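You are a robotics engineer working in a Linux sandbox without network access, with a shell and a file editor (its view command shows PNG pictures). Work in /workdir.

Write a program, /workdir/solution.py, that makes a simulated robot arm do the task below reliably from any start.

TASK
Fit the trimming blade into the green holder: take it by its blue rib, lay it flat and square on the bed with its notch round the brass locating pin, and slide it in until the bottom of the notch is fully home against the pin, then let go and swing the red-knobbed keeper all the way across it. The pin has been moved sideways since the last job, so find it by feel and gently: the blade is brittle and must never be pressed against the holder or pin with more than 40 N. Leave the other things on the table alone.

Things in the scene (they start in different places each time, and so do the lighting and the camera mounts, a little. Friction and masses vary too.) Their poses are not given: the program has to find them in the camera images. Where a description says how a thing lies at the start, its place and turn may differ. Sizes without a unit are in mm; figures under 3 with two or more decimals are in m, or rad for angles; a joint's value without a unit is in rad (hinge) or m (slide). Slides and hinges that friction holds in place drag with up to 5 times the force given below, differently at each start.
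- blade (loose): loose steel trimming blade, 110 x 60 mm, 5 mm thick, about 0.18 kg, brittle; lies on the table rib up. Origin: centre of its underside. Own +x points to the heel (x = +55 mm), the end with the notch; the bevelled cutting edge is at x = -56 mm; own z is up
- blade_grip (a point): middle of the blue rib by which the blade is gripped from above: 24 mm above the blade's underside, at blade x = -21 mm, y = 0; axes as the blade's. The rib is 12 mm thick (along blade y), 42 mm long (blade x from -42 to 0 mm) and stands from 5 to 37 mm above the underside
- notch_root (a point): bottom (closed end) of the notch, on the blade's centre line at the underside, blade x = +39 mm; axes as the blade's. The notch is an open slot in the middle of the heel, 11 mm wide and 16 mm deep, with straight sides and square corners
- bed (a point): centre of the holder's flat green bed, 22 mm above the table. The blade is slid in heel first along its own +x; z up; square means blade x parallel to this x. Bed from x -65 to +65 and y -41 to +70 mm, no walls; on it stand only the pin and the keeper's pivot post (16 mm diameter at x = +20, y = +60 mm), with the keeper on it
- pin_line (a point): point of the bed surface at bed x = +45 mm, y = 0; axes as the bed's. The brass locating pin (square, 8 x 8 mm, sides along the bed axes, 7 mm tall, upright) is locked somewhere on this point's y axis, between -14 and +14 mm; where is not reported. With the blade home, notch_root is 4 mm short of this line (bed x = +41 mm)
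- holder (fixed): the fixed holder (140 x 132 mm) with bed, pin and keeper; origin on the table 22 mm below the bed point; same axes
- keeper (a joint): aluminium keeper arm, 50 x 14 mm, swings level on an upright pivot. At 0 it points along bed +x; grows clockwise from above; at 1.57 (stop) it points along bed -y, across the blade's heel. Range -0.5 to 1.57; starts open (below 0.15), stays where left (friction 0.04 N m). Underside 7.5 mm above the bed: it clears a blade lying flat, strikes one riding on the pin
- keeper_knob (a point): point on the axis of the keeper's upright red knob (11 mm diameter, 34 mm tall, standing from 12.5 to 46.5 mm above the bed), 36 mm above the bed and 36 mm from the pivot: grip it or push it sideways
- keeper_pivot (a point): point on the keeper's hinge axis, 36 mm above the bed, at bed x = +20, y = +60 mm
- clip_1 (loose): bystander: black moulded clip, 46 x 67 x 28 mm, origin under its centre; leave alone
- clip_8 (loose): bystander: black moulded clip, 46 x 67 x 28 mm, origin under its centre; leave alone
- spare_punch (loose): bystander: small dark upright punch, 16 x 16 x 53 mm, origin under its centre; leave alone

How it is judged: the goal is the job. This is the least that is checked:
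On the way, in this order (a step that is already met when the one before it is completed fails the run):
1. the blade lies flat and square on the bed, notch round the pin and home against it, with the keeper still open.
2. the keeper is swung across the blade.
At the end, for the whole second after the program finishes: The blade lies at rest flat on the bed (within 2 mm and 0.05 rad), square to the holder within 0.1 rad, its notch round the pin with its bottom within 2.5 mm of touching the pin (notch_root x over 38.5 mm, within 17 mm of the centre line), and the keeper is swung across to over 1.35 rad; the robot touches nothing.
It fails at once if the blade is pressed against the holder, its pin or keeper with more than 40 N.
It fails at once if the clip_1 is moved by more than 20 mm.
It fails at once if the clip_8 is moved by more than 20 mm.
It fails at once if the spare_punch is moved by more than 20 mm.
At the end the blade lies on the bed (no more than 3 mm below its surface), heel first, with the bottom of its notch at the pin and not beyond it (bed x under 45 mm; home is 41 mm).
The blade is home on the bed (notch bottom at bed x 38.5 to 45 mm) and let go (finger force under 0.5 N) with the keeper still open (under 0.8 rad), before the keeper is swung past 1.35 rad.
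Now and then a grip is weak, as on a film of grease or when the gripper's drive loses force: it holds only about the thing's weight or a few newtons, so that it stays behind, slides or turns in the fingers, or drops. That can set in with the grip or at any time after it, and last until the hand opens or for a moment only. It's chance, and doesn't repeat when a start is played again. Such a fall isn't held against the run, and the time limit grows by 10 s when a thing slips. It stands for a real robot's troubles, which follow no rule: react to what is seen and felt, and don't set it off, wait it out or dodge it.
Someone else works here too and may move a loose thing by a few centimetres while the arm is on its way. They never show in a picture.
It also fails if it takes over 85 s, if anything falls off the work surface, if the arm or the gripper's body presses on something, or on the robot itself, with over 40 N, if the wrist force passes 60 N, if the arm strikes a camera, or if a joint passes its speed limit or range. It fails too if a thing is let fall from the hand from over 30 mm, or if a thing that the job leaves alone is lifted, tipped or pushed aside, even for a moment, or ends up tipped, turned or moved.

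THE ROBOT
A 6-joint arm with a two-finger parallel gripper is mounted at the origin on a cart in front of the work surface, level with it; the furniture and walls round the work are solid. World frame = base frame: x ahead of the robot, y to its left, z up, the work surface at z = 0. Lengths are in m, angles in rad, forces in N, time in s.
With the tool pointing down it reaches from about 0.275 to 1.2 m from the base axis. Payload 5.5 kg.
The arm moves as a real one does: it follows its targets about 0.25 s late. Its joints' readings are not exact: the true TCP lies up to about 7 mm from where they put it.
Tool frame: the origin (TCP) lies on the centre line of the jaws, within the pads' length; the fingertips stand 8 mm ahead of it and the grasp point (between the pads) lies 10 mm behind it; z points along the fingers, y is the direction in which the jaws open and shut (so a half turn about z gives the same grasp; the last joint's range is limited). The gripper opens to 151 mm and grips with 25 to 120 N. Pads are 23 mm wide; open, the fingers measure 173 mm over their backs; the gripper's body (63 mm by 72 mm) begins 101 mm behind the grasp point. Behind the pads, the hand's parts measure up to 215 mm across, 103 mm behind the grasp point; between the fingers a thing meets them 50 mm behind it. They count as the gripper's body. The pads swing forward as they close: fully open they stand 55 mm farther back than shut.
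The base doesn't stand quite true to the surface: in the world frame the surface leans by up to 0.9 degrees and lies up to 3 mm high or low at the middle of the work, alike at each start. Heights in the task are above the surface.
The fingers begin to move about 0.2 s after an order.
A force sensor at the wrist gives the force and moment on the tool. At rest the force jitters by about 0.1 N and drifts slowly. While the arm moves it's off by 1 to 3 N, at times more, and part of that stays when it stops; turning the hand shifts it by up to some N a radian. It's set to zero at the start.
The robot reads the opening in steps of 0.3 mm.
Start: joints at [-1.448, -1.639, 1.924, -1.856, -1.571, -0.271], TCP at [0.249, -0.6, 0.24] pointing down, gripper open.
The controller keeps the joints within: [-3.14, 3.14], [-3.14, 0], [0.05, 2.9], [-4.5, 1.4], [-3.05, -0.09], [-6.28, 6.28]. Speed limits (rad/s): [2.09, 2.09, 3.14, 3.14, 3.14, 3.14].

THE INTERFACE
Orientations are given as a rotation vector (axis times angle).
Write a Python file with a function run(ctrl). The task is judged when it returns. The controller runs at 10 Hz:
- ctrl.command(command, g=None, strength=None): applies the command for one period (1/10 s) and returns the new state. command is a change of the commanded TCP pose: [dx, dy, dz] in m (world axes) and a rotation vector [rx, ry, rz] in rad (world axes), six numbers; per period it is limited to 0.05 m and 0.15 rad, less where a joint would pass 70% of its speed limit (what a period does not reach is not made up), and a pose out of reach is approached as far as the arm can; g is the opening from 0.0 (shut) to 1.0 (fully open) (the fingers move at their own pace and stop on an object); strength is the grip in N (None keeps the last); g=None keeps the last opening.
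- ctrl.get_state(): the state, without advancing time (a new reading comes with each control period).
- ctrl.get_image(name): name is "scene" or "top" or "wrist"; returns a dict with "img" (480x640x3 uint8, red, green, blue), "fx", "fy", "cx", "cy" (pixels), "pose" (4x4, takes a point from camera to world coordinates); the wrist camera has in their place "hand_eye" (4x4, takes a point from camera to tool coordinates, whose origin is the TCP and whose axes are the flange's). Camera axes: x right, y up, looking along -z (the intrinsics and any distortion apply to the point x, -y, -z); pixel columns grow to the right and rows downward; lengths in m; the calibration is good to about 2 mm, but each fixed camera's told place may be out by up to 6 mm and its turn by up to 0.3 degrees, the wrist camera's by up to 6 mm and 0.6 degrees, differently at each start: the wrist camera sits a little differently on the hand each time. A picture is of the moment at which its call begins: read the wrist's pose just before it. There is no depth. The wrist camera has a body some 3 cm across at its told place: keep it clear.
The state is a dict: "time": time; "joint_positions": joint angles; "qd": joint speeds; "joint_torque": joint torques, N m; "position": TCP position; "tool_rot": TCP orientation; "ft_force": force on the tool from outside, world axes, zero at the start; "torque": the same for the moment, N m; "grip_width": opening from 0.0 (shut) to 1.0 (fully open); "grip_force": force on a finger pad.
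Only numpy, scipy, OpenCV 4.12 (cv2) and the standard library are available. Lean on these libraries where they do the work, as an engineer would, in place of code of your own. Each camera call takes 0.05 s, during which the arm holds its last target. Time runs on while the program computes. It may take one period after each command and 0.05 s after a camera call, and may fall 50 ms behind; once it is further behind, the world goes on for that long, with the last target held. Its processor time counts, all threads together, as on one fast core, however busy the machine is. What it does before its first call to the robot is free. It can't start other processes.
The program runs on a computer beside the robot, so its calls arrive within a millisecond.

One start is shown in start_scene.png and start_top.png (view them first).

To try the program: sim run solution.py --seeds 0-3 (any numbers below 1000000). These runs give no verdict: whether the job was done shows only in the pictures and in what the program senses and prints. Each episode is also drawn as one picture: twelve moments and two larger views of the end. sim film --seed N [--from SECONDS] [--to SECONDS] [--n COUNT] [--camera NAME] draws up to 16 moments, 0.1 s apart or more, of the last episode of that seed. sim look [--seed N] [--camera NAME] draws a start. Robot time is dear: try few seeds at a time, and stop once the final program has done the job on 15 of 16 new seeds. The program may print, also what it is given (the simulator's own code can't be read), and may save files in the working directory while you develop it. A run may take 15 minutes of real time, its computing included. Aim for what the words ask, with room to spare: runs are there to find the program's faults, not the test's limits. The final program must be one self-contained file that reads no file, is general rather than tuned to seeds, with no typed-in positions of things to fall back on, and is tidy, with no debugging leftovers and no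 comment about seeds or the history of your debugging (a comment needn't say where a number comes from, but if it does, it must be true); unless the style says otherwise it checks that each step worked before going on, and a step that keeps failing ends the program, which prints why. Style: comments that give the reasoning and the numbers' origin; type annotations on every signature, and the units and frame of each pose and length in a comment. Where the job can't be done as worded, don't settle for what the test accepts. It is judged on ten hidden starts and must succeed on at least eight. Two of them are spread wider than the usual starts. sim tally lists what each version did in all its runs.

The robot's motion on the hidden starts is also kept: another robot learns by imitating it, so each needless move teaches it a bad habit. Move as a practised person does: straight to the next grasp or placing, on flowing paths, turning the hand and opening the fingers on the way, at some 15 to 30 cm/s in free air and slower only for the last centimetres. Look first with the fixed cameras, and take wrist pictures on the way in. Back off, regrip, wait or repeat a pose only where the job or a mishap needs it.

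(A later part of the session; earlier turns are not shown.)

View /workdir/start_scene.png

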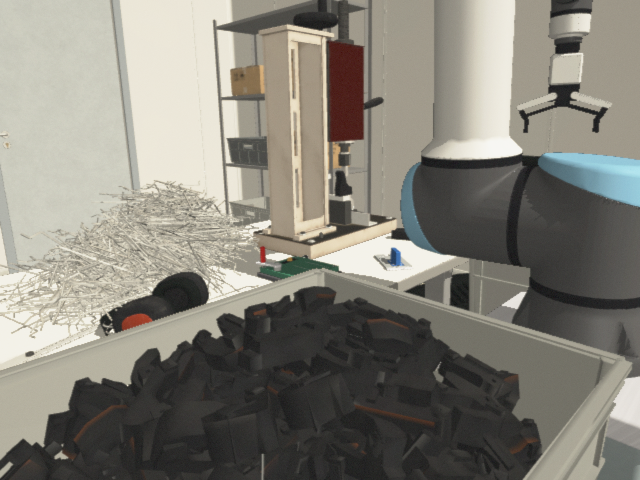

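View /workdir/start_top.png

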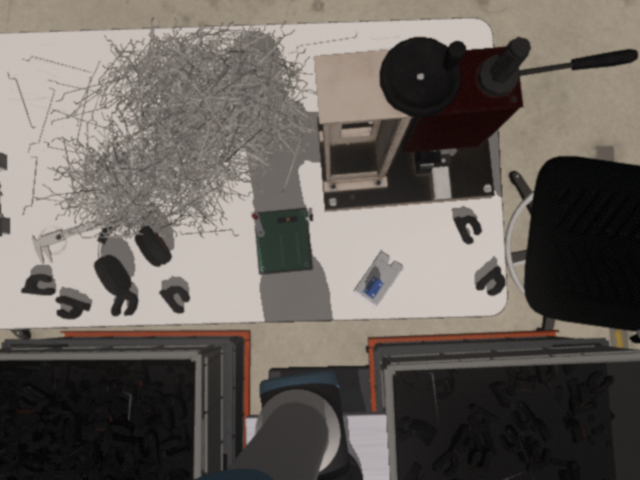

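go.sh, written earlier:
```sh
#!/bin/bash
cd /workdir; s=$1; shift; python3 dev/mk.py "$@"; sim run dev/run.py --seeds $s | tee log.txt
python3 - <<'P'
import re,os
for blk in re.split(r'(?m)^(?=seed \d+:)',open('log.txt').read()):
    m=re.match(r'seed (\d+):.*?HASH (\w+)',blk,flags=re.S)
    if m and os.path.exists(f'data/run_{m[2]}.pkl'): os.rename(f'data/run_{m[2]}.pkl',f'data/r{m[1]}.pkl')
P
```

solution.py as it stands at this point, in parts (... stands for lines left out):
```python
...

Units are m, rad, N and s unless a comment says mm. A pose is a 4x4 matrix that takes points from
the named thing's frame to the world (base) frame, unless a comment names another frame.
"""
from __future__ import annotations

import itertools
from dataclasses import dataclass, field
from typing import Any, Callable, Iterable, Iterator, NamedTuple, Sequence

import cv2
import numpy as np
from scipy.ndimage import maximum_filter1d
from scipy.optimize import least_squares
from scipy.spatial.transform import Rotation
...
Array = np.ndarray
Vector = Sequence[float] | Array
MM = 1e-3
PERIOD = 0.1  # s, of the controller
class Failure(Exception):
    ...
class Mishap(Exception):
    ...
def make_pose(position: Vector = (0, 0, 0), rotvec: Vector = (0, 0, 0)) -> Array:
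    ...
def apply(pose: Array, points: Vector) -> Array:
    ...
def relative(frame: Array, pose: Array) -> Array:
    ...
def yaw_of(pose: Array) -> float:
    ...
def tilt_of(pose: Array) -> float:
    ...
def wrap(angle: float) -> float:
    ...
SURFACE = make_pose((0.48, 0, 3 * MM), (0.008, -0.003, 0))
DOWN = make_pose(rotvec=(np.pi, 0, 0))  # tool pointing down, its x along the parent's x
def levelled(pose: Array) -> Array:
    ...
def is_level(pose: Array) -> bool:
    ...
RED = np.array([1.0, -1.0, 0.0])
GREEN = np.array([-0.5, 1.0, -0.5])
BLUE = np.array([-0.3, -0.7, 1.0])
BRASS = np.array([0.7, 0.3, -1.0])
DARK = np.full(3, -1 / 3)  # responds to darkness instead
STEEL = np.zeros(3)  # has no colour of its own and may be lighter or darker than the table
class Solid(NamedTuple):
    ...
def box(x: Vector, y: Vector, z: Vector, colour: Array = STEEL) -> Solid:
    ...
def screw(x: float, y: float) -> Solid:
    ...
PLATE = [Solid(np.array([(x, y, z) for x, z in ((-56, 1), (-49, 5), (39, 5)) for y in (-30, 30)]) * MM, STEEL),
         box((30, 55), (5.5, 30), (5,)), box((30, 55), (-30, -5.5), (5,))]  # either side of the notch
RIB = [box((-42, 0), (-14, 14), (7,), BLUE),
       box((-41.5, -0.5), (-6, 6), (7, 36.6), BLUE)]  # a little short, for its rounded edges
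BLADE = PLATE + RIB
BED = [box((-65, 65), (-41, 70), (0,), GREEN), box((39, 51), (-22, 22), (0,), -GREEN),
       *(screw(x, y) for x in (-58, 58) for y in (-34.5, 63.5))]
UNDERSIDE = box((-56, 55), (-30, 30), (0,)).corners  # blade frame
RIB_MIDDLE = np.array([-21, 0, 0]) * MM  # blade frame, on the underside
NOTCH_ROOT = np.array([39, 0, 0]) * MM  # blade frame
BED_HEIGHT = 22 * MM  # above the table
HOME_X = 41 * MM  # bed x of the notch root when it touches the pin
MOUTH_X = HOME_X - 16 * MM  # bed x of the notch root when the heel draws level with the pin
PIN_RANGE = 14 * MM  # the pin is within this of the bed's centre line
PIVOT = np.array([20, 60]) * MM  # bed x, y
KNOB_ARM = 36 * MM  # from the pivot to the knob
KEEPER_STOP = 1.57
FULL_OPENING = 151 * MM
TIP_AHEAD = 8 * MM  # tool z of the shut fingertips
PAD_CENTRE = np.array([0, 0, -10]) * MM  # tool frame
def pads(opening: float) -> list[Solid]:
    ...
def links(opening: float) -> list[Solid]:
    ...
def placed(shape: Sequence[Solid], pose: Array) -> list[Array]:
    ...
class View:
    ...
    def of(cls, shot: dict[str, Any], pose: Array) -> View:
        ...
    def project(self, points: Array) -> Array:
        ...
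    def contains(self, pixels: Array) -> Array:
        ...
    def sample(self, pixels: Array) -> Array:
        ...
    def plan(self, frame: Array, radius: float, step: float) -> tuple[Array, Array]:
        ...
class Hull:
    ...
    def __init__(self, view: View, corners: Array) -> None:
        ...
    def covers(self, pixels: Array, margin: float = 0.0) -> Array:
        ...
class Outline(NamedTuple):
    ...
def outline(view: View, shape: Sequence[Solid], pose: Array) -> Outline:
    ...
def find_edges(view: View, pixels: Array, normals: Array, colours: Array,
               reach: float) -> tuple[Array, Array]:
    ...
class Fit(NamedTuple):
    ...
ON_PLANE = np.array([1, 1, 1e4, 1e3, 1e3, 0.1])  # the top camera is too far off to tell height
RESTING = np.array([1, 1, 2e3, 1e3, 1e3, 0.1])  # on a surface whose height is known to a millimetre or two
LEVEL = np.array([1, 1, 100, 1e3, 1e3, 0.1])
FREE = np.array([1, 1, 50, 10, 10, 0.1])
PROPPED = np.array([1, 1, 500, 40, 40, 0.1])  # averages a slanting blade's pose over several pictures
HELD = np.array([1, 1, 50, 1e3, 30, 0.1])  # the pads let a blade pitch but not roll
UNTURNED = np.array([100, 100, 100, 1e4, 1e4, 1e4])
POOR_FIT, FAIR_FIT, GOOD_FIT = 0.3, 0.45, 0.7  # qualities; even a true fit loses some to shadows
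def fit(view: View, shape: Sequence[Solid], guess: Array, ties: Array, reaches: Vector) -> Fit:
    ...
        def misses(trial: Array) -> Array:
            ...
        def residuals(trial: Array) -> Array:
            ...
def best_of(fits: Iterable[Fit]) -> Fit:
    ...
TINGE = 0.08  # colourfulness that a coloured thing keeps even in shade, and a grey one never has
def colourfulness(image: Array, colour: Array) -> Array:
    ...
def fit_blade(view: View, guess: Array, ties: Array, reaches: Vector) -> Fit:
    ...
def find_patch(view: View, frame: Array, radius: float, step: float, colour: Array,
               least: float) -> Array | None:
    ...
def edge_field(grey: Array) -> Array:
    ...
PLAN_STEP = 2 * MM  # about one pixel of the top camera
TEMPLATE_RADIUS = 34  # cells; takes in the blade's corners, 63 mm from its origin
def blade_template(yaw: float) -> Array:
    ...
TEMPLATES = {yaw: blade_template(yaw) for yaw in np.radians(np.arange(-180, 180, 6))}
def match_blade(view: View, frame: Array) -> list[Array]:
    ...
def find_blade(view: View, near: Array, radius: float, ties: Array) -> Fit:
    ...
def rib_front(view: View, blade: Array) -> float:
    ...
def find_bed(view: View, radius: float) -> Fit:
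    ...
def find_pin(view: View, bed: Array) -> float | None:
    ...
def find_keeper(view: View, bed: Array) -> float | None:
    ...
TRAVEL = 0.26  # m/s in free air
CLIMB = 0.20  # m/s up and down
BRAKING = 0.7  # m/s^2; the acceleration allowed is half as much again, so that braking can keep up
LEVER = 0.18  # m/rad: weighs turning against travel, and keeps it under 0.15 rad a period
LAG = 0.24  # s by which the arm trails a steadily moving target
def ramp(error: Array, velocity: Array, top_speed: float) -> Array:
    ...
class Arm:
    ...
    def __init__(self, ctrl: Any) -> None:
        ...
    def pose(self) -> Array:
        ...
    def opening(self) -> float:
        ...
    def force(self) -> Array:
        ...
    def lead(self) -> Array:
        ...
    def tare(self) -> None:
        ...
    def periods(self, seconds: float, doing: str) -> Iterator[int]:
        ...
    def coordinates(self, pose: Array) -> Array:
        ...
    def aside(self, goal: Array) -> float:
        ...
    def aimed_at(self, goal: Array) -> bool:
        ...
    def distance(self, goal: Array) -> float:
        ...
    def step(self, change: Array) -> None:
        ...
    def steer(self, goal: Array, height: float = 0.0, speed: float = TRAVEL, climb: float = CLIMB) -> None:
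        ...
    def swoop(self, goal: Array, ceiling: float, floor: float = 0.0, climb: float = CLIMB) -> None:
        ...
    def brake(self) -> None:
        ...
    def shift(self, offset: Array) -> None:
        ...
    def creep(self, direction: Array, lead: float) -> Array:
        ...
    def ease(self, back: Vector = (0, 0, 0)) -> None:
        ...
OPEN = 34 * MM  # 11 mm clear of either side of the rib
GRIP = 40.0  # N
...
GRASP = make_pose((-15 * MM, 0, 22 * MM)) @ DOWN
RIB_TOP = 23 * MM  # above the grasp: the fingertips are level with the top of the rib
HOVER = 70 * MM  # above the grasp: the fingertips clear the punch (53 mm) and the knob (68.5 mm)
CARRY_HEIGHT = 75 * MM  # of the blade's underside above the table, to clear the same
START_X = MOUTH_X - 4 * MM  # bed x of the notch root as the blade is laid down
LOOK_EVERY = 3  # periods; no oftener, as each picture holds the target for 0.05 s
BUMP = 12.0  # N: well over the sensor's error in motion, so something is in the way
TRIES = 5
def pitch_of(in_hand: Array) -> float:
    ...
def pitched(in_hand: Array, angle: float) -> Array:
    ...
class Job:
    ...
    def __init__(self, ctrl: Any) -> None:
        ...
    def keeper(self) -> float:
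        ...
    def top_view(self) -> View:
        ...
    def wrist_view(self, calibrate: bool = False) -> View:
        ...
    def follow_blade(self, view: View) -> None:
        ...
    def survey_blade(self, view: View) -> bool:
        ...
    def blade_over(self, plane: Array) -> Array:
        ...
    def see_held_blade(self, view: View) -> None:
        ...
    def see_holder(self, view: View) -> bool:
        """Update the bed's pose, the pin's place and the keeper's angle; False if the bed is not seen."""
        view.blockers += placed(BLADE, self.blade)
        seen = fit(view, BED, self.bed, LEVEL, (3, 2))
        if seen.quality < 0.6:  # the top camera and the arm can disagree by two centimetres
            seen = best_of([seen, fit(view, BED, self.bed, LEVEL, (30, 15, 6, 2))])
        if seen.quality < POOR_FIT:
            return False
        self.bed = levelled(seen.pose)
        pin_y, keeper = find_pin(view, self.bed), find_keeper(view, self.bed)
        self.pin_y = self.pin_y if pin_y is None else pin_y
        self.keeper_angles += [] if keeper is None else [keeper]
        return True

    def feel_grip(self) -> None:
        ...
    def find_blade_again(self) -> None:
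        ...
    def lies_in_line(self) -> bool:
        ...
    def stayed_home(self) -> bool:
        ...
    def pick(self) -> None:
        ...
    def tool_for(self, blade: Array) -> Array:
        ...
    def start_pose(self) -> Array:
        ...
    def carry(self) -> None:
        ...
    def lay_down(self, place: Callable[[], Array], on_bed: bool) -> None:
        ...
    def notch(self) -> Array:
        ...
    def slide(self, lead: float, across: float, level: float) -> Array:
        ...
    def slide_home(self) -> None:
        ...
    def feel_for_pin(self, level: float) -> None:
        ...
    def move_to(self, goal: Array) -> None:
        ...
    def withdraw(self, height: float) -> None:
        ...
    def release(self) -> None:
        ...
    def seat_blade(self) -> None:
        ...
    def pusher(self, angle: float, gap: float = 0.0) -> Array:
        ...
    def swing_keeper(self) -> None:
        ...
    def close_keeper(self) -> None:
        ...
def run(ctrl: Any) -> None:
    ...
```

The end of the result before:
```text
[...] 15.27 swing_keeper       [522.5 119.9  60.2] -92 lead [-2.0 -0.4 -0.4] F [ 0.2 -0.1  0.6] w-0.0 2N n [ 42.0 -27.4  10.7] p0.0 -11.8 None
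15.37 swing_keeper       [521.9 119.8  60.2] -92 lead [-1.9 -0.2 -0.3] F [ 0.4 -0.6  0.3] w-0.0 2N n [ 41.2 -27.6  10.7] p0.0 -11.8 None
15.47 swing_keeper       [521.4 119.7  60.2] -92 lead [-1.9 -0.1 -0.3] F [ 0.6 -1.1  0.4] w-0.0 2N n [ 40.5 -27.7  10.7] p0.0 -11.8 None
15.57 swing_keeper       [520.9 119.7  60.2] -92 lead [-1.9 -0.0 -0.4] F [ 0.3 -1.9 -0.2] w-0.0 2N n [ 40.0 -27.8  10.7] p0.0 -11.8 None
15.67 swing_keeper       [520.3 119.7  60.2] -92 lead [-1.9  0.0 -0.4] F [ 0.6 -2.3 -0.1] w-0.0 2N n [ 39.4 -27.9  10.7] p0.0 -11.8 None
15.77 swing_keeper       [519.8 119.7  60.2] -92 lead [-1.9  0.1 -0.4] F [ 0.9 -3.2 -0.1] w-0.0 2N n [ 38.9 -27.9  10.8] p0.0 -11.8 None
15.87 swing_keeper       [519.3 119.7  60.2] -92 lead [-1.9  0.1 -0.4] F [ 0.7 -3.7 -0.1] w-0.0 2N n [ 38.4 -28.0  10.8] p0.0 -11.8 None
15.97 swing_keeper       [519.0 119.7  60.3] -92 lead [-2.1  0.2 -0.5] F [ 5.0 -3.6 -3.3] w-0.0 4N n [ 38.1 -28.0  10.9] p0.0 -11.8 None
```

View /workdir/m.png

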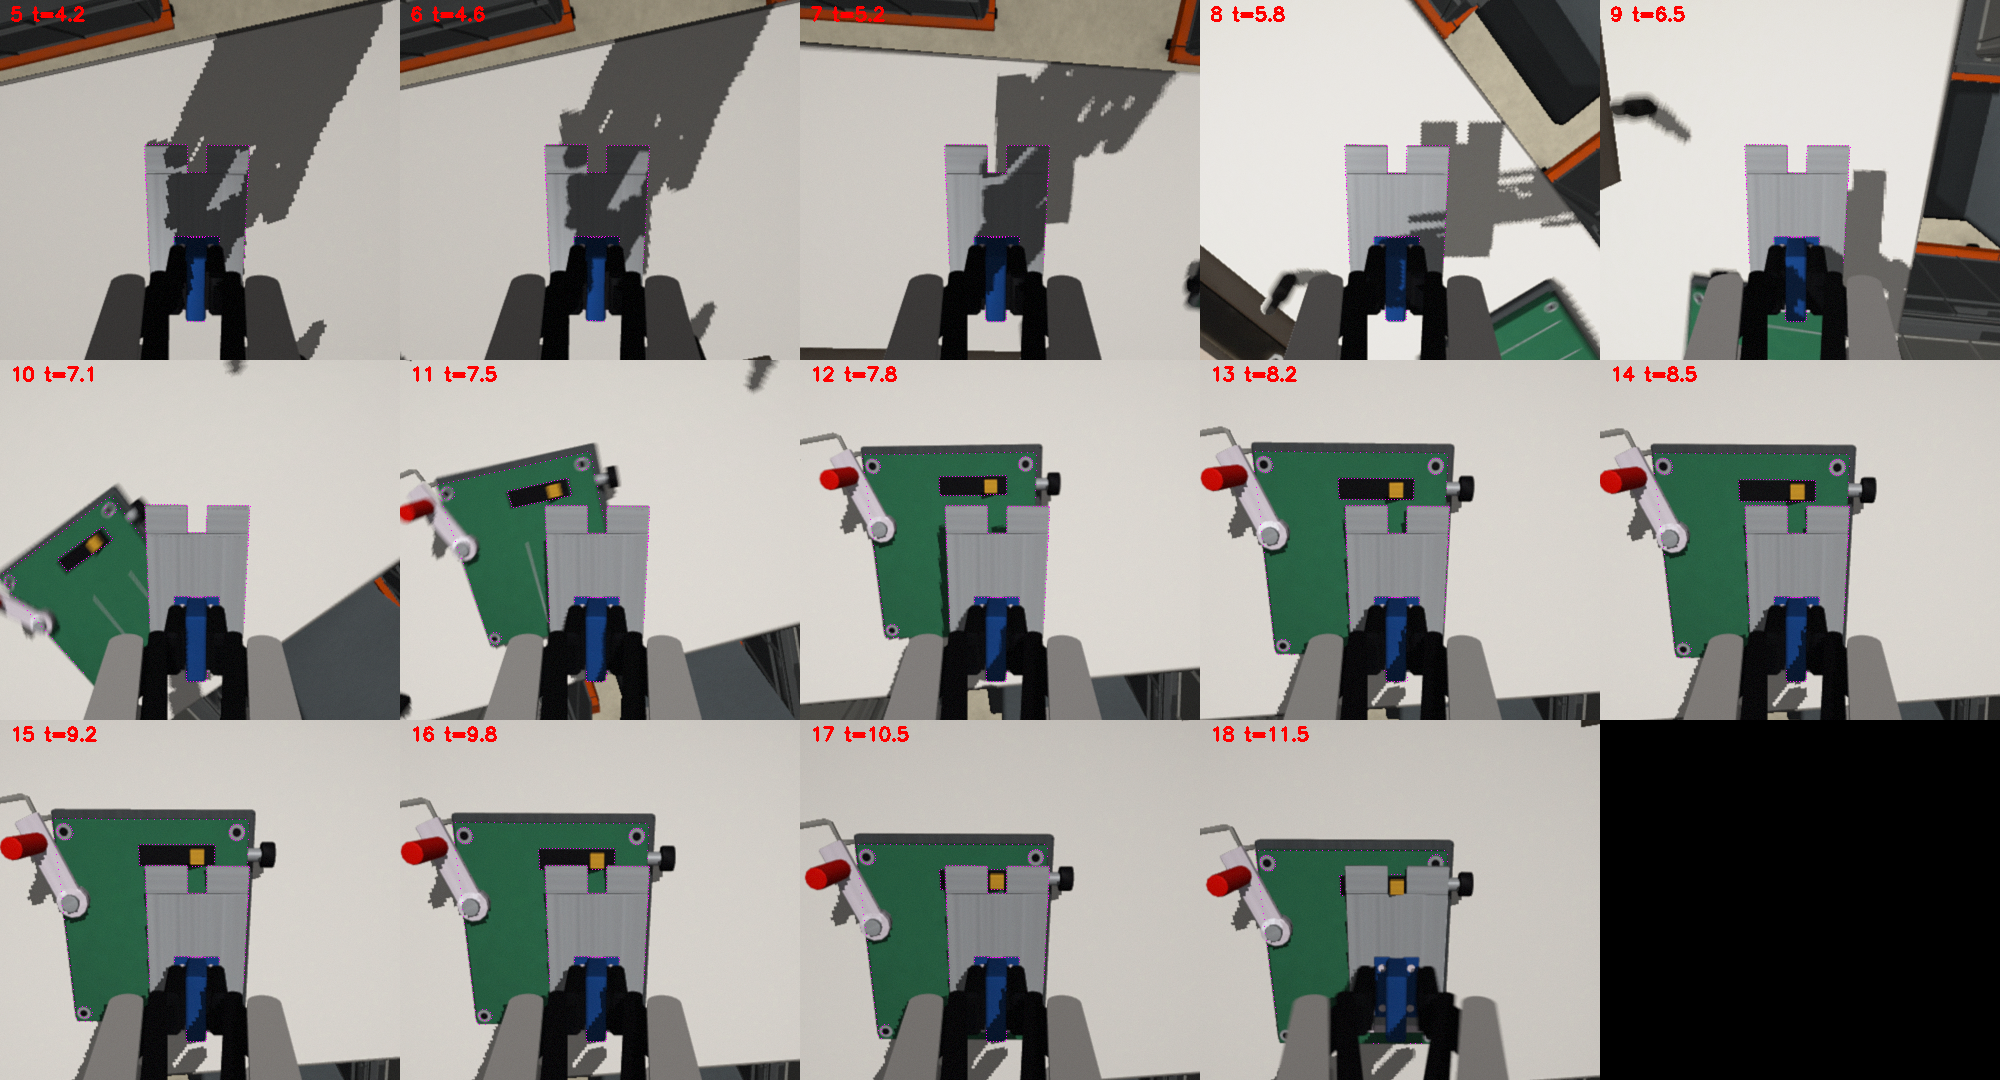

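```bash
cd /workdir && python3 - <<'E'
t=open('solution.py').read()
def rep(a,b):
    global t
    assert t.count(a)==1,a
    t=t.replace(a,b)
rep("        view.blockers += placed(BLADE, self.blade)\n","        view = replace(view, blockers=view.blockers + placed(BLADE, self.blade))\n")
rep("import dataclass, field","import dataclass, field, replace")
open('solution.py','w').write(t)
E
printf '\nWIDTH=11.87;SPOOF=True\nWHEN=lambda j,ph:"lay_down" in ph\n' > dev/f/a.py; dev/go.sh 147 dev/f/slip.py dev/f/a.py; python3 dev/show.py 147 4 14 | cut -c1-400
```

View /workdir/m.png

```text
seed 147: ran (18.12 s, 0.17 s of it while the program computed)
  peaks (forces smoothed over 0.04 s; joint_speed as a share of its limit): {'wrist_N': 15.95, 'joint_speed': 0.46}; upsets: ['blade was moved 27 mm at 2.3 s']
  printed:
    FAULT at 5.1
    done: notch root at bed x = 40.8 mm, keeper at 1.58 rad
    HASH 5efe72 bed [40.8 -2.3  0.2] yaw 0.003 pin -0.0026016 off [0.1 1.1 1.6] 4
seed 147 drawn, picture: /workdir/pics/film_175_147.png
1 run
4.03 pick               [ 469.4 -162.7   44.0] 121 lead [  0.1   1.3 -21.1] F [-0.3  0.7 -1.3] w34.1 0N n [  -3.3 -126.3   -1.7] p-0.0 None -0.42
4.12 pick               [ 469.5 -162.1   34.6] 122 lead [  0.0   0.7 -11.7] F [-0.5  0.1 -0.7] w34.1 0N n [  -3.3 -125.9  -11.1] p-0.0 None -0.42
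4.22 pick               [ 469.4 -161.7   28.8] 122 lead [ 0.1  0.3 -5.9] F [-0.4 -0.1 -0.7] w34.1 0N n [  -3.4 -125.6  -16.9] p-0.0 None -0.42
4.33 pick               [ 469.4 -161.5   25.7] 122 lead [ 0.1  0.1 -2.8] F [-0.1 -0.0 -0.3] w34.1 0N n [  -3.4 -125.4  -19.9] p-0.0 None -0.42
4.42 pick               [ 469.4 -161.5   24.2] 122 lead [ 0.1  0.1 -1.3] F [-0.2 -0.3  0.1] w34.1 0N n [  -3.4 -125.3  -21.5] p-0.0 None -0.42
4.53 pick               [ 469.5 -161.4   23.5] 122 lead [ 0.0  0.0 -0.6] F [-0.5 -0.0  0.2] w19.6 0N n [  -3.3 -125.3  -22.1] p-0.0 None -0.42
4.62 pick               [ 469.9 -161.7   23.6] 122 lead [-0.4  0.3 -0.7] F [-1.9  2.2 10.1] w10.1 40N n [  -2.9 -125.6  -22.1] p-0.0 None -0.42
  IMG5  | blade [ -18.1 -148.9   -0.6] [121.9   0.1  -0.0] q0.89
4.78 carry              [ 469.8 -161.7   23.8] 122 lead [ 0.1 -0.0  9.6] F [ 0.5 -0.3 -0.6] w9.8 40N n [  -3.3 -125.8  -22.5] p0.0 None -0.42
4.88 carry              [ 469.3 -161.3   26.8] 122 lead [ 0.5 -0.4 26.6] F [-0.9  0.1 -2.1] w9.8 40N n [  -3.8 -125.4  -19.4] p0.0 None -0.42
4.97 carry              [ 469.5 -161.4   36.1] 122 lead [ 0.4 -0.3 37.3] F [-1.6  0.3 -1.0] w9.8 40N n [  -3.6 -125.4  -10.1] p0.0 None -0.42
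5.08 carry              [ 469.9 -161.8   50.4] 122 lead [-0.0  0.1 38.8] F [-0.3  0.3 -1.1] w9.8 40N n [  -3.2 -125.7    4.2] p0.0 None -0.42
  IMG6  | blade [ -17.8 -149.0   24.7] [121.9  -0.0   0.0] q0.90
5.22 carry/lay_down     [ 470.3 -162.0   72.5] 121 lead [-2.0  4.3 26.9] F [ 0.2 -0.7 -0.1] w9.8 40N n [  -2.4 -126.0   24.8] p0.0 None -0.42
5.33 carry/lay_down     [ 469.7 -160.5   83.9] 120 lead [-4.5 10.7 17.8] F [-0.7 -0.8 -1.0] w9.8 40N n [  -2.0 -123.9   36.2] p0.0 None -0.42
5.42 carry/lay_down     [ 468.2 -156.7   92.2] 117 lead [-6.9 16.7  9.5] F [ 0.0 -0.7  0.5] w12.0 40N n [  -1.0 -118.7   44.5] p0.0 None -0.42
5.53 carry/lay_down     [ 465.6 -150.2   97.0] 113 lead [-8.1 20.1  4.7] F [ 1.0 -0.7 -0.7] w12.0 40N n [   0.8 -110.3   49.2] p0.0 None -0.42
5.62 carry/lay_down     [ 462.3 -142.1   99.5] 106 lead [-8.7 21.8  2.3] F [-1.1 -0.6 -1.4] w12.0 40N n [   3.3 -100.2   51.6] p0.0 None -0.42
  IMG7  | blade [ -21.7 -127.5   73.6] [106.5   0.0  -0.0] q0.93
5.78 carry/lay_down     [ 457.3 -129.4  101.0] 97 lead [-7.6 19.0  0.8] F [ 0.3 -0.4 -1.9] w12.0 40N n [  7.5 -86.0  53.0] p0.0 None -0.42
5.88 carry/lay_down     [ 454.2 -121.5  101.4] 91 lead [-8.3 20.9  0.4] F [ 1.0 -0.8  0.3] w12.0 40N n [ 10.3 -77.8  53.4] p0.0 None -0.42
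5.97 carry/lay_down     [ 450.8 -112.8  101.6] 84 lead [-8.8 22.1  0.2] F [ 0.7 -0.5  0.9] w12.0 40N n [ 13.4 -69.4  53.5] p0.0 None -0.42
6.08 carry/lay_down     [ 447.2 -103.6  101.7] 77 lead [-9.1 22.7  0.1] F [-0.6 -0.4 -0.2] w12.0 40N n [ 16.6 -61.3  53.6] p0.0 None -0.42
6.17 carry/lay_down     [443.4 -94.0 101.7] 70 lead [-9.2 23.0  0.1] F [ 0.5  1.0 -0.1] w12.0 40N n [ 19.6 -53.8  53.5] p0.0 None -0.42
6.28 carry/lay_down     [439.6 -84.3 101.7] 62 lead [-9.2 23.2  0.0] F [ 2.2 -0.9  0.1] w12.0 40N n [ 22.4 -46.9  53.5] p0.0 None -0.42
  IMG8  | blade [-33.9 -71.3  74.5] [62.3  0.0 -0.0] q0.93
6.42 carry/lay_down     [434.3 -70.7 101.8] 52 lead [-7.6 19.5  1.1] F [-0.4 -0.9 -1.2] w12.0 40N n [ 25.0 -39.2  52.4] p0.0 None -0.42
6.53 carry/lay_down     [431.1 -62.6 102.1] 46 lead [-8.2 21.2  0.8] F [ 0.6 -1.1 -1.3] w12.0 40N n [ 26.3 -34.9  52.6] p0.0 None -0.42
6.62 carry/lay_down     [427.8 -53.8 102.4] 39 lead [-8.6 22.3  0.4] F [ 0.5 -1.9  0.2] w12.0 40N n [ 27.3 -30.7  52.9] p0.0 None -0.42
  IMG9  | blade [-41.3 -44.3  75.1] [39.2  0.0 -0.0] q0.97 | bed [-39.1   8.6  18.1] [ 1.8 -0.0  0.0] q0.25 | bed [-34.2   8.8  18.1] [ 1.9 -0.0  0.0] q0.89
6.78 carry/lay_down     [422.9 -40.7 102.6] 29 lead [-5.6 22.1  0.1] F [-0.2  0.8 -2.0] w12.0 40N n [ 22.6 -23.7  57.1] p0.0 -2.8 -0.42
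6.88 carry/lay_down     [420.5 -31.8 102.7] 23 lead [-4.7 24.3  0.1] F [ 0.3 -1.4 -1.5] w12.0 40N n [ 22.8 -19.8  57.1] p0.0 -2.8 -0.42
6.97 carry/lay_down     [418.5 -21.9 102.7] 17 lead [-3.8 22.0  0.1] F [-1.2 -0.6 -1.3] w12.0 40N n [ 22.9 -15.1  57.0] p0.0 -2.8 -0.42
  IMG10  | blade [-48.1 -17.1  75.2] [17.3  0.0  0.0] q0.96 | bed [-34.1   9.4  18.3] [ 1.9 -0.0  0.0] q0.88
7.12 carry/lay_down     [416.4  -9.1 102.3] 9 lead [ -2.1  13.8 -10.1] F [ 0.1 -0.2 -0.0] w12.0 40N n [22.4 -9.4 56.5] p0.0 -2.8 -0.43
7.22 carry/lay_down     [415.6  -3.2  98.7] 6 lead [ -1.5   8.4 -26.5] F [ 0.8 -0.1  0.3] w12.0 40N n [22.2 -6.6 52.8] p0.0 -2.8 -0.43
7.33 carry/lay_down     [415.2   0.7  89.2] 4 lead [ -1.0   4.5 -32.5] F [0.3 1.2 0.2] w12.0 40N n [22.0 -4.8 43.3] p0.0 -2.8 -0.43
  IMG11  | blade [-50.9   2.5  60.9] [ 4.3 -0.0 -0.0] q0.98 | bed [-33.9   9.6  19.1] [ 2.0 -0.0 -0.0] q0.90
7.47 carry/lay_down     [414.6   3.6  70.9] 2 lead [ -0.1   1.7 -21.8] F [ 0.3  0.5 -0.5] w12.0 40N n [21.1 -3.6 23.4] p0.0 -2.8 -0.43
7.58 carry/lay_down     [414.5   4.5  61.5] 2 lead [ -0.0   0.8 -12.8] F [ 0.2  0.8 -1.3] w12.0 40N n [21.0 -3.2 14.0] p0.0 -2.8 -0.43
7.67 carry/lay_down     [414.3   5.0  55.1] 2 lead [ 0.2  0.3 -6.5] F [-0.1 -0.1 -1.6] w12.0 40N n [20.8 -2.9  7.6] p0.0 -2.8 -0.43
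  IMG12  | blade [-52.0   6.0  26.7] [2.1 0.0 0.0] q0.98 | bed [-33.6   9.5  18.7] [ 2.0 -0.0 -0.0] q0.90
7.83 carry/lay_down     [414.3   5.2  50.8] 2 lead [ 0.5  0.1 -2.4] F [ 0.6 -0.6 -1.1] w12.0 40N n [20.5 -2.7  3.6] p0.0 -2.7 -0.44
7.92 carry/lay_down     [414.4   5.3  49.5] 2 lead [ 0.4  0.0 -1.2] F [ 0.5 -0.1 -1.0] w12.0 40N n [20.6 -2.7  2.3] p0.0 -2.7 -0.44
8.03 carry/lay_down     [414.6   5.3  48.9] 2 lead [ 0.3 -0.0 -0.7] F [-0.1 -0.3  0.1] w12.0 40N n [20.7 -2.6  1.7] p0.0 -2.7 -0.44
8.12 carry/lay_down     [414.6   5.4  48.5] 2 lead [ 0.2 -0.0 -0.6] F [-0.3 -0.3  0.3] w12.0 40N n [20.8 -2.6  1.3] p0.0 -2.7 -0.44
8.22 carry/lay_down     [414.7   5.4  48.1] 2 lead [ 0.2 -0.0 -0.7] F [-0.2 -0.1  0.3] w12.0 40N n [20.8 -2.6  1.0] p0.0 -2.7 -0.44
8.32 carry/lay_down     [414.7   5.4  47.8] 2 lead [ 0.1 -0.0 -0.7] F [-0.0 -0.3  0.4] w12.0 40N n [20.9 -2.6  0.7] p0.0 -2.7 -0.44
8.43 carry/lay_down     [414.7   5.4  47.5] 2 lead [ 0.1 -0.0 -0.8] F [-0.2 -0.3  0.7] w12.0 40N n [20.9 -2.6  0.3] p0.0 -2.7 -0.44
8.53 carry/lay_down     [414.8   5.3  47.2] 2 lead [ 0.1 -0.0 -0.8] F [-0.7 -0.2  4.4] w12.0 40N n [20.9 -2.7  0.0] p0.0 -2.7 -0.44
8.62 carry/lay_down     [415.1   5.2  47.1] 2 lead [-0.3  0.1 -0.2] F [-2.1  0.6  9.4] w12.0 40N n [21.2 -2.8  0.0] p0.0 -2.7 -0.44
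  IMG13  | blade [-51.2   6.2  18.8] [ 2.0 -0.0 -0.0] q0.99 | bed [-33.6   9.5  18.6] [ 1.9 -0.0 -0.0] q0.88
8.78 slide_home/slide   [415.1   5.2  47.1] 2 lead [ 0.5  0.1 -0.1] F [-1.9  0.1  8.2] w12.0 40N n [21.3 -2.7  0.3] p0.0 -2.8 -0.45
8.88 slide_home/slide   [415.3   5.2  47.1] 2 lead [ 1.2  0.1 -0.0] F [-1.5  0.1  6.5] w12.0 40N n [21.5 -2.8  0.3] p0.0 -2.8 -0.45
8.97 slide_home/slide   [415.8   5.2  47.2] 2 lead [1.6 0.1 0.0] F [-1.0 -0.2  5.1] w12.0 40N n [22.0 -2.8  0.3] p0.0 -2.8 -0.45
9.07 slide_home/slide   [416.4   5.2  47.1] 2 lead [1.7 0.1 0.1] F [-0.5 -0.2  3.9] w12.0 40N n [22.6 -2.8  0.3] p0.0 -2.8 -0.45
9.18 slide_home/slide   [417.1   5.2  47.2] 2 lead [1.4 0.0 0.1] F [-0.6 -0.2  3.0] w12.0 40N n [23.3 -2.8  0.3] p0.0 -2.8 -0.45
9.28 slide_home/slide   [417.7   5.2  47.2] 2 lead [1.0 0.0 0.1] F [-0.6  0.2  2.2] w12.0 40N n [23.8 -2.8  0.3] p0.0 -2.8 -0.45
  IMG14  | blade [-48.6   6.2  18.8] [ 1.9  0.0 -0.0] q0.98 | bed [-33.6   9.5  18.6] [ 1.9 -0.0 -0.0] q0.87
9.43 slide_home/slide   [418.2   5.3  47.2] 2 lead [0.6 0.0 0.1] F [-0.8  0.0  1.7] w12.0 40N n [24.4 -2.8  0.2] p0.0 -2.8 -0.45
9.53 slide_home/slide   [418.5   5.3  47.2] 2 lead [0.7 0.0 0.1] F [-0.5  0.0  1.5] w12.0 40N n [24.7 -2.8  0.3] p0.0 -2.8 -0.45
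9.62 slide_home/slide   [418.8   5.3  47.2] 2 lead [0.8 0.0 0.1] F [-0.7  0.4  1.4] w12.0 40N n [24.9 -2.8  0.2] p0.0 -2.8 -0.45
9.72 slide_home/slide   [419.0   5.3  47.2] 2 lead [0.9 0.0 0.1] F [-0.5  0.2  1.5] w12.0 40N n [25.2 -2.8  0.2] p0.0 -2.8 -0.45
9.82 slide_home/slide   [419.4   5.3  47.2] 2 lead [0.9 0.0 0.1] F [-0.6  0.1  1.5] w12.0 40N n [25.6 -2.8  0.2] p0.0 -2.8 -0.45
9.93 slide_home/slide   [419.7   5.3  47.2] 2 lead [0.9 0.0 0.0] F [-0.8  0.1  1.5] w12.0 40N n [25.9 -2.8  0.2] p0.0 -2.8 -0.45
  IMG15  | blade [-46.6   6.3  18.7] [2.0 0.0 0.0] q0.98 | bed [-33.5   9.5  18.8] [ 2.0 -0.0 -0.0] q0.89
10.07 slide_home/slide   [420.3   5.4  47.2] 2 lead [3.6 0.1 0.1] F [-0.6 -0.3  2.0] w12.0 40N n [26.3 -2.8 -0.1] p0.0 -2.9 -0.45
10.18 slide_home/slide   [421.5   5.4  47.1] 2 lead [5.6 0.2 0.1] F [-0.6 -0.3  1.0] w12.0 40N n [27.5 -2.8 -0.2] p0.0 -2.9 -0.45
10.28 slide_home/slide   [423.6   5.5  47.2] 2 lead [6.3 0.2 0.0] F [-2.5 -0.6  4.8] w12.0 40N n [29.6 -2.8 -0.1] p0.0 -2.9 -0.45
10.38 slide_home/slide   [426.1   5.5  47.2] 2 lead [5.9 0.2 0.0] F [-0.5  0.0  2.1] w12.0 40N n [32.2 -2.8 -0.1] p0.0 -2.9 -0.45
10.47 slide_home/slide   [428.5   5.6  47.2] 2 lead [4.2 0.1 0.0] F [-0.7 -0.4  2.3] w12.0 40N n [34.6 -2.8 -0.1] p0.0 -2.9 -0.45
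10.57 slide_home/slide   [430.4   5.7  47.2] 2 lead [3.0 0.1 0.0] F [-0.1  0.1  2.1] w12.0 40N n [36.5 -2.8 -0.1] p0.0 -2.9 -0.45
  IMG16  | blade [-36.0   6.6  18.7] [2.0 0.0 0.0] q0.97 | bed [-33.5   9.5  18.7] [ 1.9 -0.0 -0.0] q0.87
10.72 slide_home/slide   [432.2   5.7  47.3] 2 lead [1.8 0.1 0.0] F [-0.6 -0.0  2.9] w12.0 40N n [38.2 -2.8  0.1] p0.0 -2.9 -0.45
10.82 slide_home/slide   [433.0   5.7  47.3] 2 lead [1.5 0.1 0.0] F [-0.6  0.3  2.5] w12.0 40N n [39.0 -2.8  0.1] p0.0 -2.9 -0.45
10.93 slide_home/slide   [433.6   5.8  47.3] 2 lead [1.1 0.1 0.0] F [-0.7  0.0  2.5] w12.0 40N n [39.6 -2.8  0.1] p0.0 -2.9 -0.45
11.03 slide_home/slide   [434.2   5.8  47.3] 2 lead [0.8 0.1 0.0] F [-0.7  0.6  2.2] w12.0 40N n [40.2 -2.8  0.1] p0.0 -2.9 -0.45
11.12 slide_home/slide   [434.5   5.8  47.3] 2 lead [0.8 0.1 0.0] F [-0.9  0.4  1.9] w12.0 40N n [40.5 -2.8  0.1] p0.0 -2.9 -0.45
11.22 slide_home/slide   [434.8   5.8  47.3] 2 lead [0.8 0.0 0.0] F [-0.7  0.3  2.1] w12.0 40N n [40.8 -2.8  0.1] p0.0 -2.9 -0.45
11.32 slide_home/slide   [435.1   5.8  47.3] 2 lead [1.0 0.1 0.0] F [-4.5  0.5  6.5] w12.0 40N n [41.1 -2.8  0.1] p0.0 -2.9 -0.45
11.43 slide_home         [435.2   5.9  47.2] 2 lead [-0.3 -0.0  0.1] F [-5.1  0.1  6.1] w12.0 40N n [41.2 -2.8 -0.0] p0.0 -2.9 -0.45
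11.53 release            [435.2   5.8  47.2] 2 lead [-0.3  0.0  0.1] F [-2.8 -0.2  3.7] w12.0 3N n [41.2 -2.8  0.0] p0.0 -2.9 -0.45
11.62 release            [435.1   5.8  47.2] 2 lead [-0.2 -0.0  0.0] F [-0.3  0.1  1.2] w12.0 2N n [41.1 -2.8  0.0] p0.0 -2.9 -0.45
11.72 release            [435.0   5.8  47.3] 2 lead [-0.1 -0.0 -0.0] F [-0.5  0.2  2.2] w26.3 0N n [41.0 -2.8  0.1] p0.0 -2.9 -0.45
  IMG17  | bed [-33.4   9.4  18.5] [ 1.9 -0.0 -0.0] q0.84 | blade [-31.4   6.8  18.7] [2.0 0.0 0.0] q0.93
11.88 swing_keeper       [434.8   5.9  47.6] 2 lead [ 0.1 -0.1 10.2] F [-0.1 -0.1 -0.7] w34.1 0N n [40.7 -2.6  0.5] p0.0 -2.8 None
11.97 swing_keeper       [434.7   5.9  51.0] 2 lead [ 0.2 -0.1 24.2] F [ 0.2 -0.8 -0.7] w34.1 0N n [40.6 -2.6  3.9] p0.0 -2.8 None
12.07 swing_keeper       [435.0   6.1  59.5] 2 lead [ 3.7  7.2 26.2] F [ 0.1 -1.9 -1.2] w34.1 0N n [40.9 -2.2 12.4] p0.0 -2.8 None
12.18 swing_keeper       [436.7   8.6  70.0] 2 lead [ 9.7 19.9 18.4] F [ 0.4 -1.7  0.0] w34.1 0N n [42.7  1.0 22.9] p0.0 -2.8 None
12.28 swing_keeper       [440.5  15.7  78.3] 4 lead [15.3 31.5 10.0] F [-1.2 -0.9  0.1] w34.1 0N n [46.8  9.7 31.2] p0.0 -2.8 None
12.38 swing_keeper       [446.7  27.5  83.5] 7 lead [18.6 38.5  4.9] F [0.5 0.5 1.0] w19.6 0N n [53.2 24.2 36.2] p0.0 -2.8 None
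12.47 swing_keeper       [454.5  42.5  86.2] 11 lead [19.9 41.3  2.2] F [-0.1 -3.0  0.3] w3.6 0N n [61.0 42.5 38.8] p0.0 -2.8 None
12.57 swing_keeper       [462.9  58.9  87.6] 16 lead [17.9 37.7  0.8] F [1.6 1.2 0.9] w0.0 0N n [69.1 62.5 40.0] p0.0 -2.8 None
12.68 swing_keeper       [470.7  74.5  88.2] 20 lead [14.0 29.8  0.2] F [-0.1  0.8 -0.3] w-0.0 0N n [76.4 81.4 40.5] p0.0 -2.8 None
12.78 swing_keeper       [477.0  87.3  88.1] 23 lead [  8.7  19.0 -10.2] F [ 0.8 -0.7  0.2] w-0.0 0N n [82.1 96.8 40.3] p0.0 -2.8 None
12.88 swing_keeper       [481.4  96.1  84.8] 25 lead [  4.3  10.2 -21.1] F [0.2 0.7 0.8] w-0.0 0N n [ 86.0 107.3  36.9] p0.0 -2.8 None
12.97 swing_keeper       [483.8 101.2  77.2] 27 lead [  1.9   5.1 -20.7] F [-0.8 -0.5  0.9] w0.0 0N n [ 88.1 113.3  29.2] p0.0 -2.8 None
13.07 swing_keeper       [484.8 103.9  68.7] 27 lead [  0.9   2.5 -12.3] F [ 0.5  0.3 -0.1] w0.0 0N n [ 88.9 116.4  20.7] p0.0 -2.8 None
13.18 swing_keeper       [485.2 105.2  62.7] 28 lead [ 0.6  1.2 -6.3] F [ 0.3 -0.9 -0.2] w0.0 0N n [ 89.1 118.0  14.7] p0.0 -2.8 None
13.28 swing_keeper       [485.5 105.6  59.5] 28 lead [ 3.0 -4.6 -3.1] F [-0.1 -0.1 -0.2] w-0.0 0N n [ 89.4 118.5  11.5] p0.0 -2.8 None
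13.38 swing_keeper       [486.5 104.3  57.8] 28 lead [ 4.6 -6.4 -1.5] F [-0.3 -0.2 -0.5] w-0.0 0N n [ 90.4 117.1   9.8] p0.0 -2.8 None
13.47 swing_keeper       [488.3 101.9  57.0] 27 lead [ 5.3 -6.1 -0.7] F [-0.1 -0.4  0.1] w0.0 0N n [ 92.5 113.7   9.0] p0.0 -2.8 None
13.57 swing_keeper       [490.5  99.3  56.7] 24 lead [ 5.7 -6.7 -0.4] F [-1.7  0.4  2.0] w-0.0 1N n [ 95.7 108.5   8.7] p0.0 -2.8 None
13.68 swing_keeper       [492.8  96.8  56.5] 19 lead [ 5.7 -8.0 -0.3] F [-0.0  4.5  4.1] w-0.0 2N n [ 99.4 102.0   8.6] p0.0 -2.8 None
13.78 swing_keeper       [495.4  93.8  56.5] 13 lead [ 5.1 -9.1 -0.3] F [1.3 4.9 1.5] w-0.0 2N n [103.1  93.9   8.6] p0.0 -2.8 None
13.88 swing_keeper       [497.8  90.2  56.5] 7 lead [  4.2 -10.1  -0.3] F [ 3.0  4.7 -1.0] w-0.0 2N n [106.3  84.7   8.7] p0.0 -2.8 None
13.97 swing_keeper       [499.9  86.2  56.5] 1 lead [  3.1 -10.9  -0.4] F [ 4.3  4.2 -0.7] w-0.0 3N n [108.5  74.5   8.7] p0.0 -2.8 None
```

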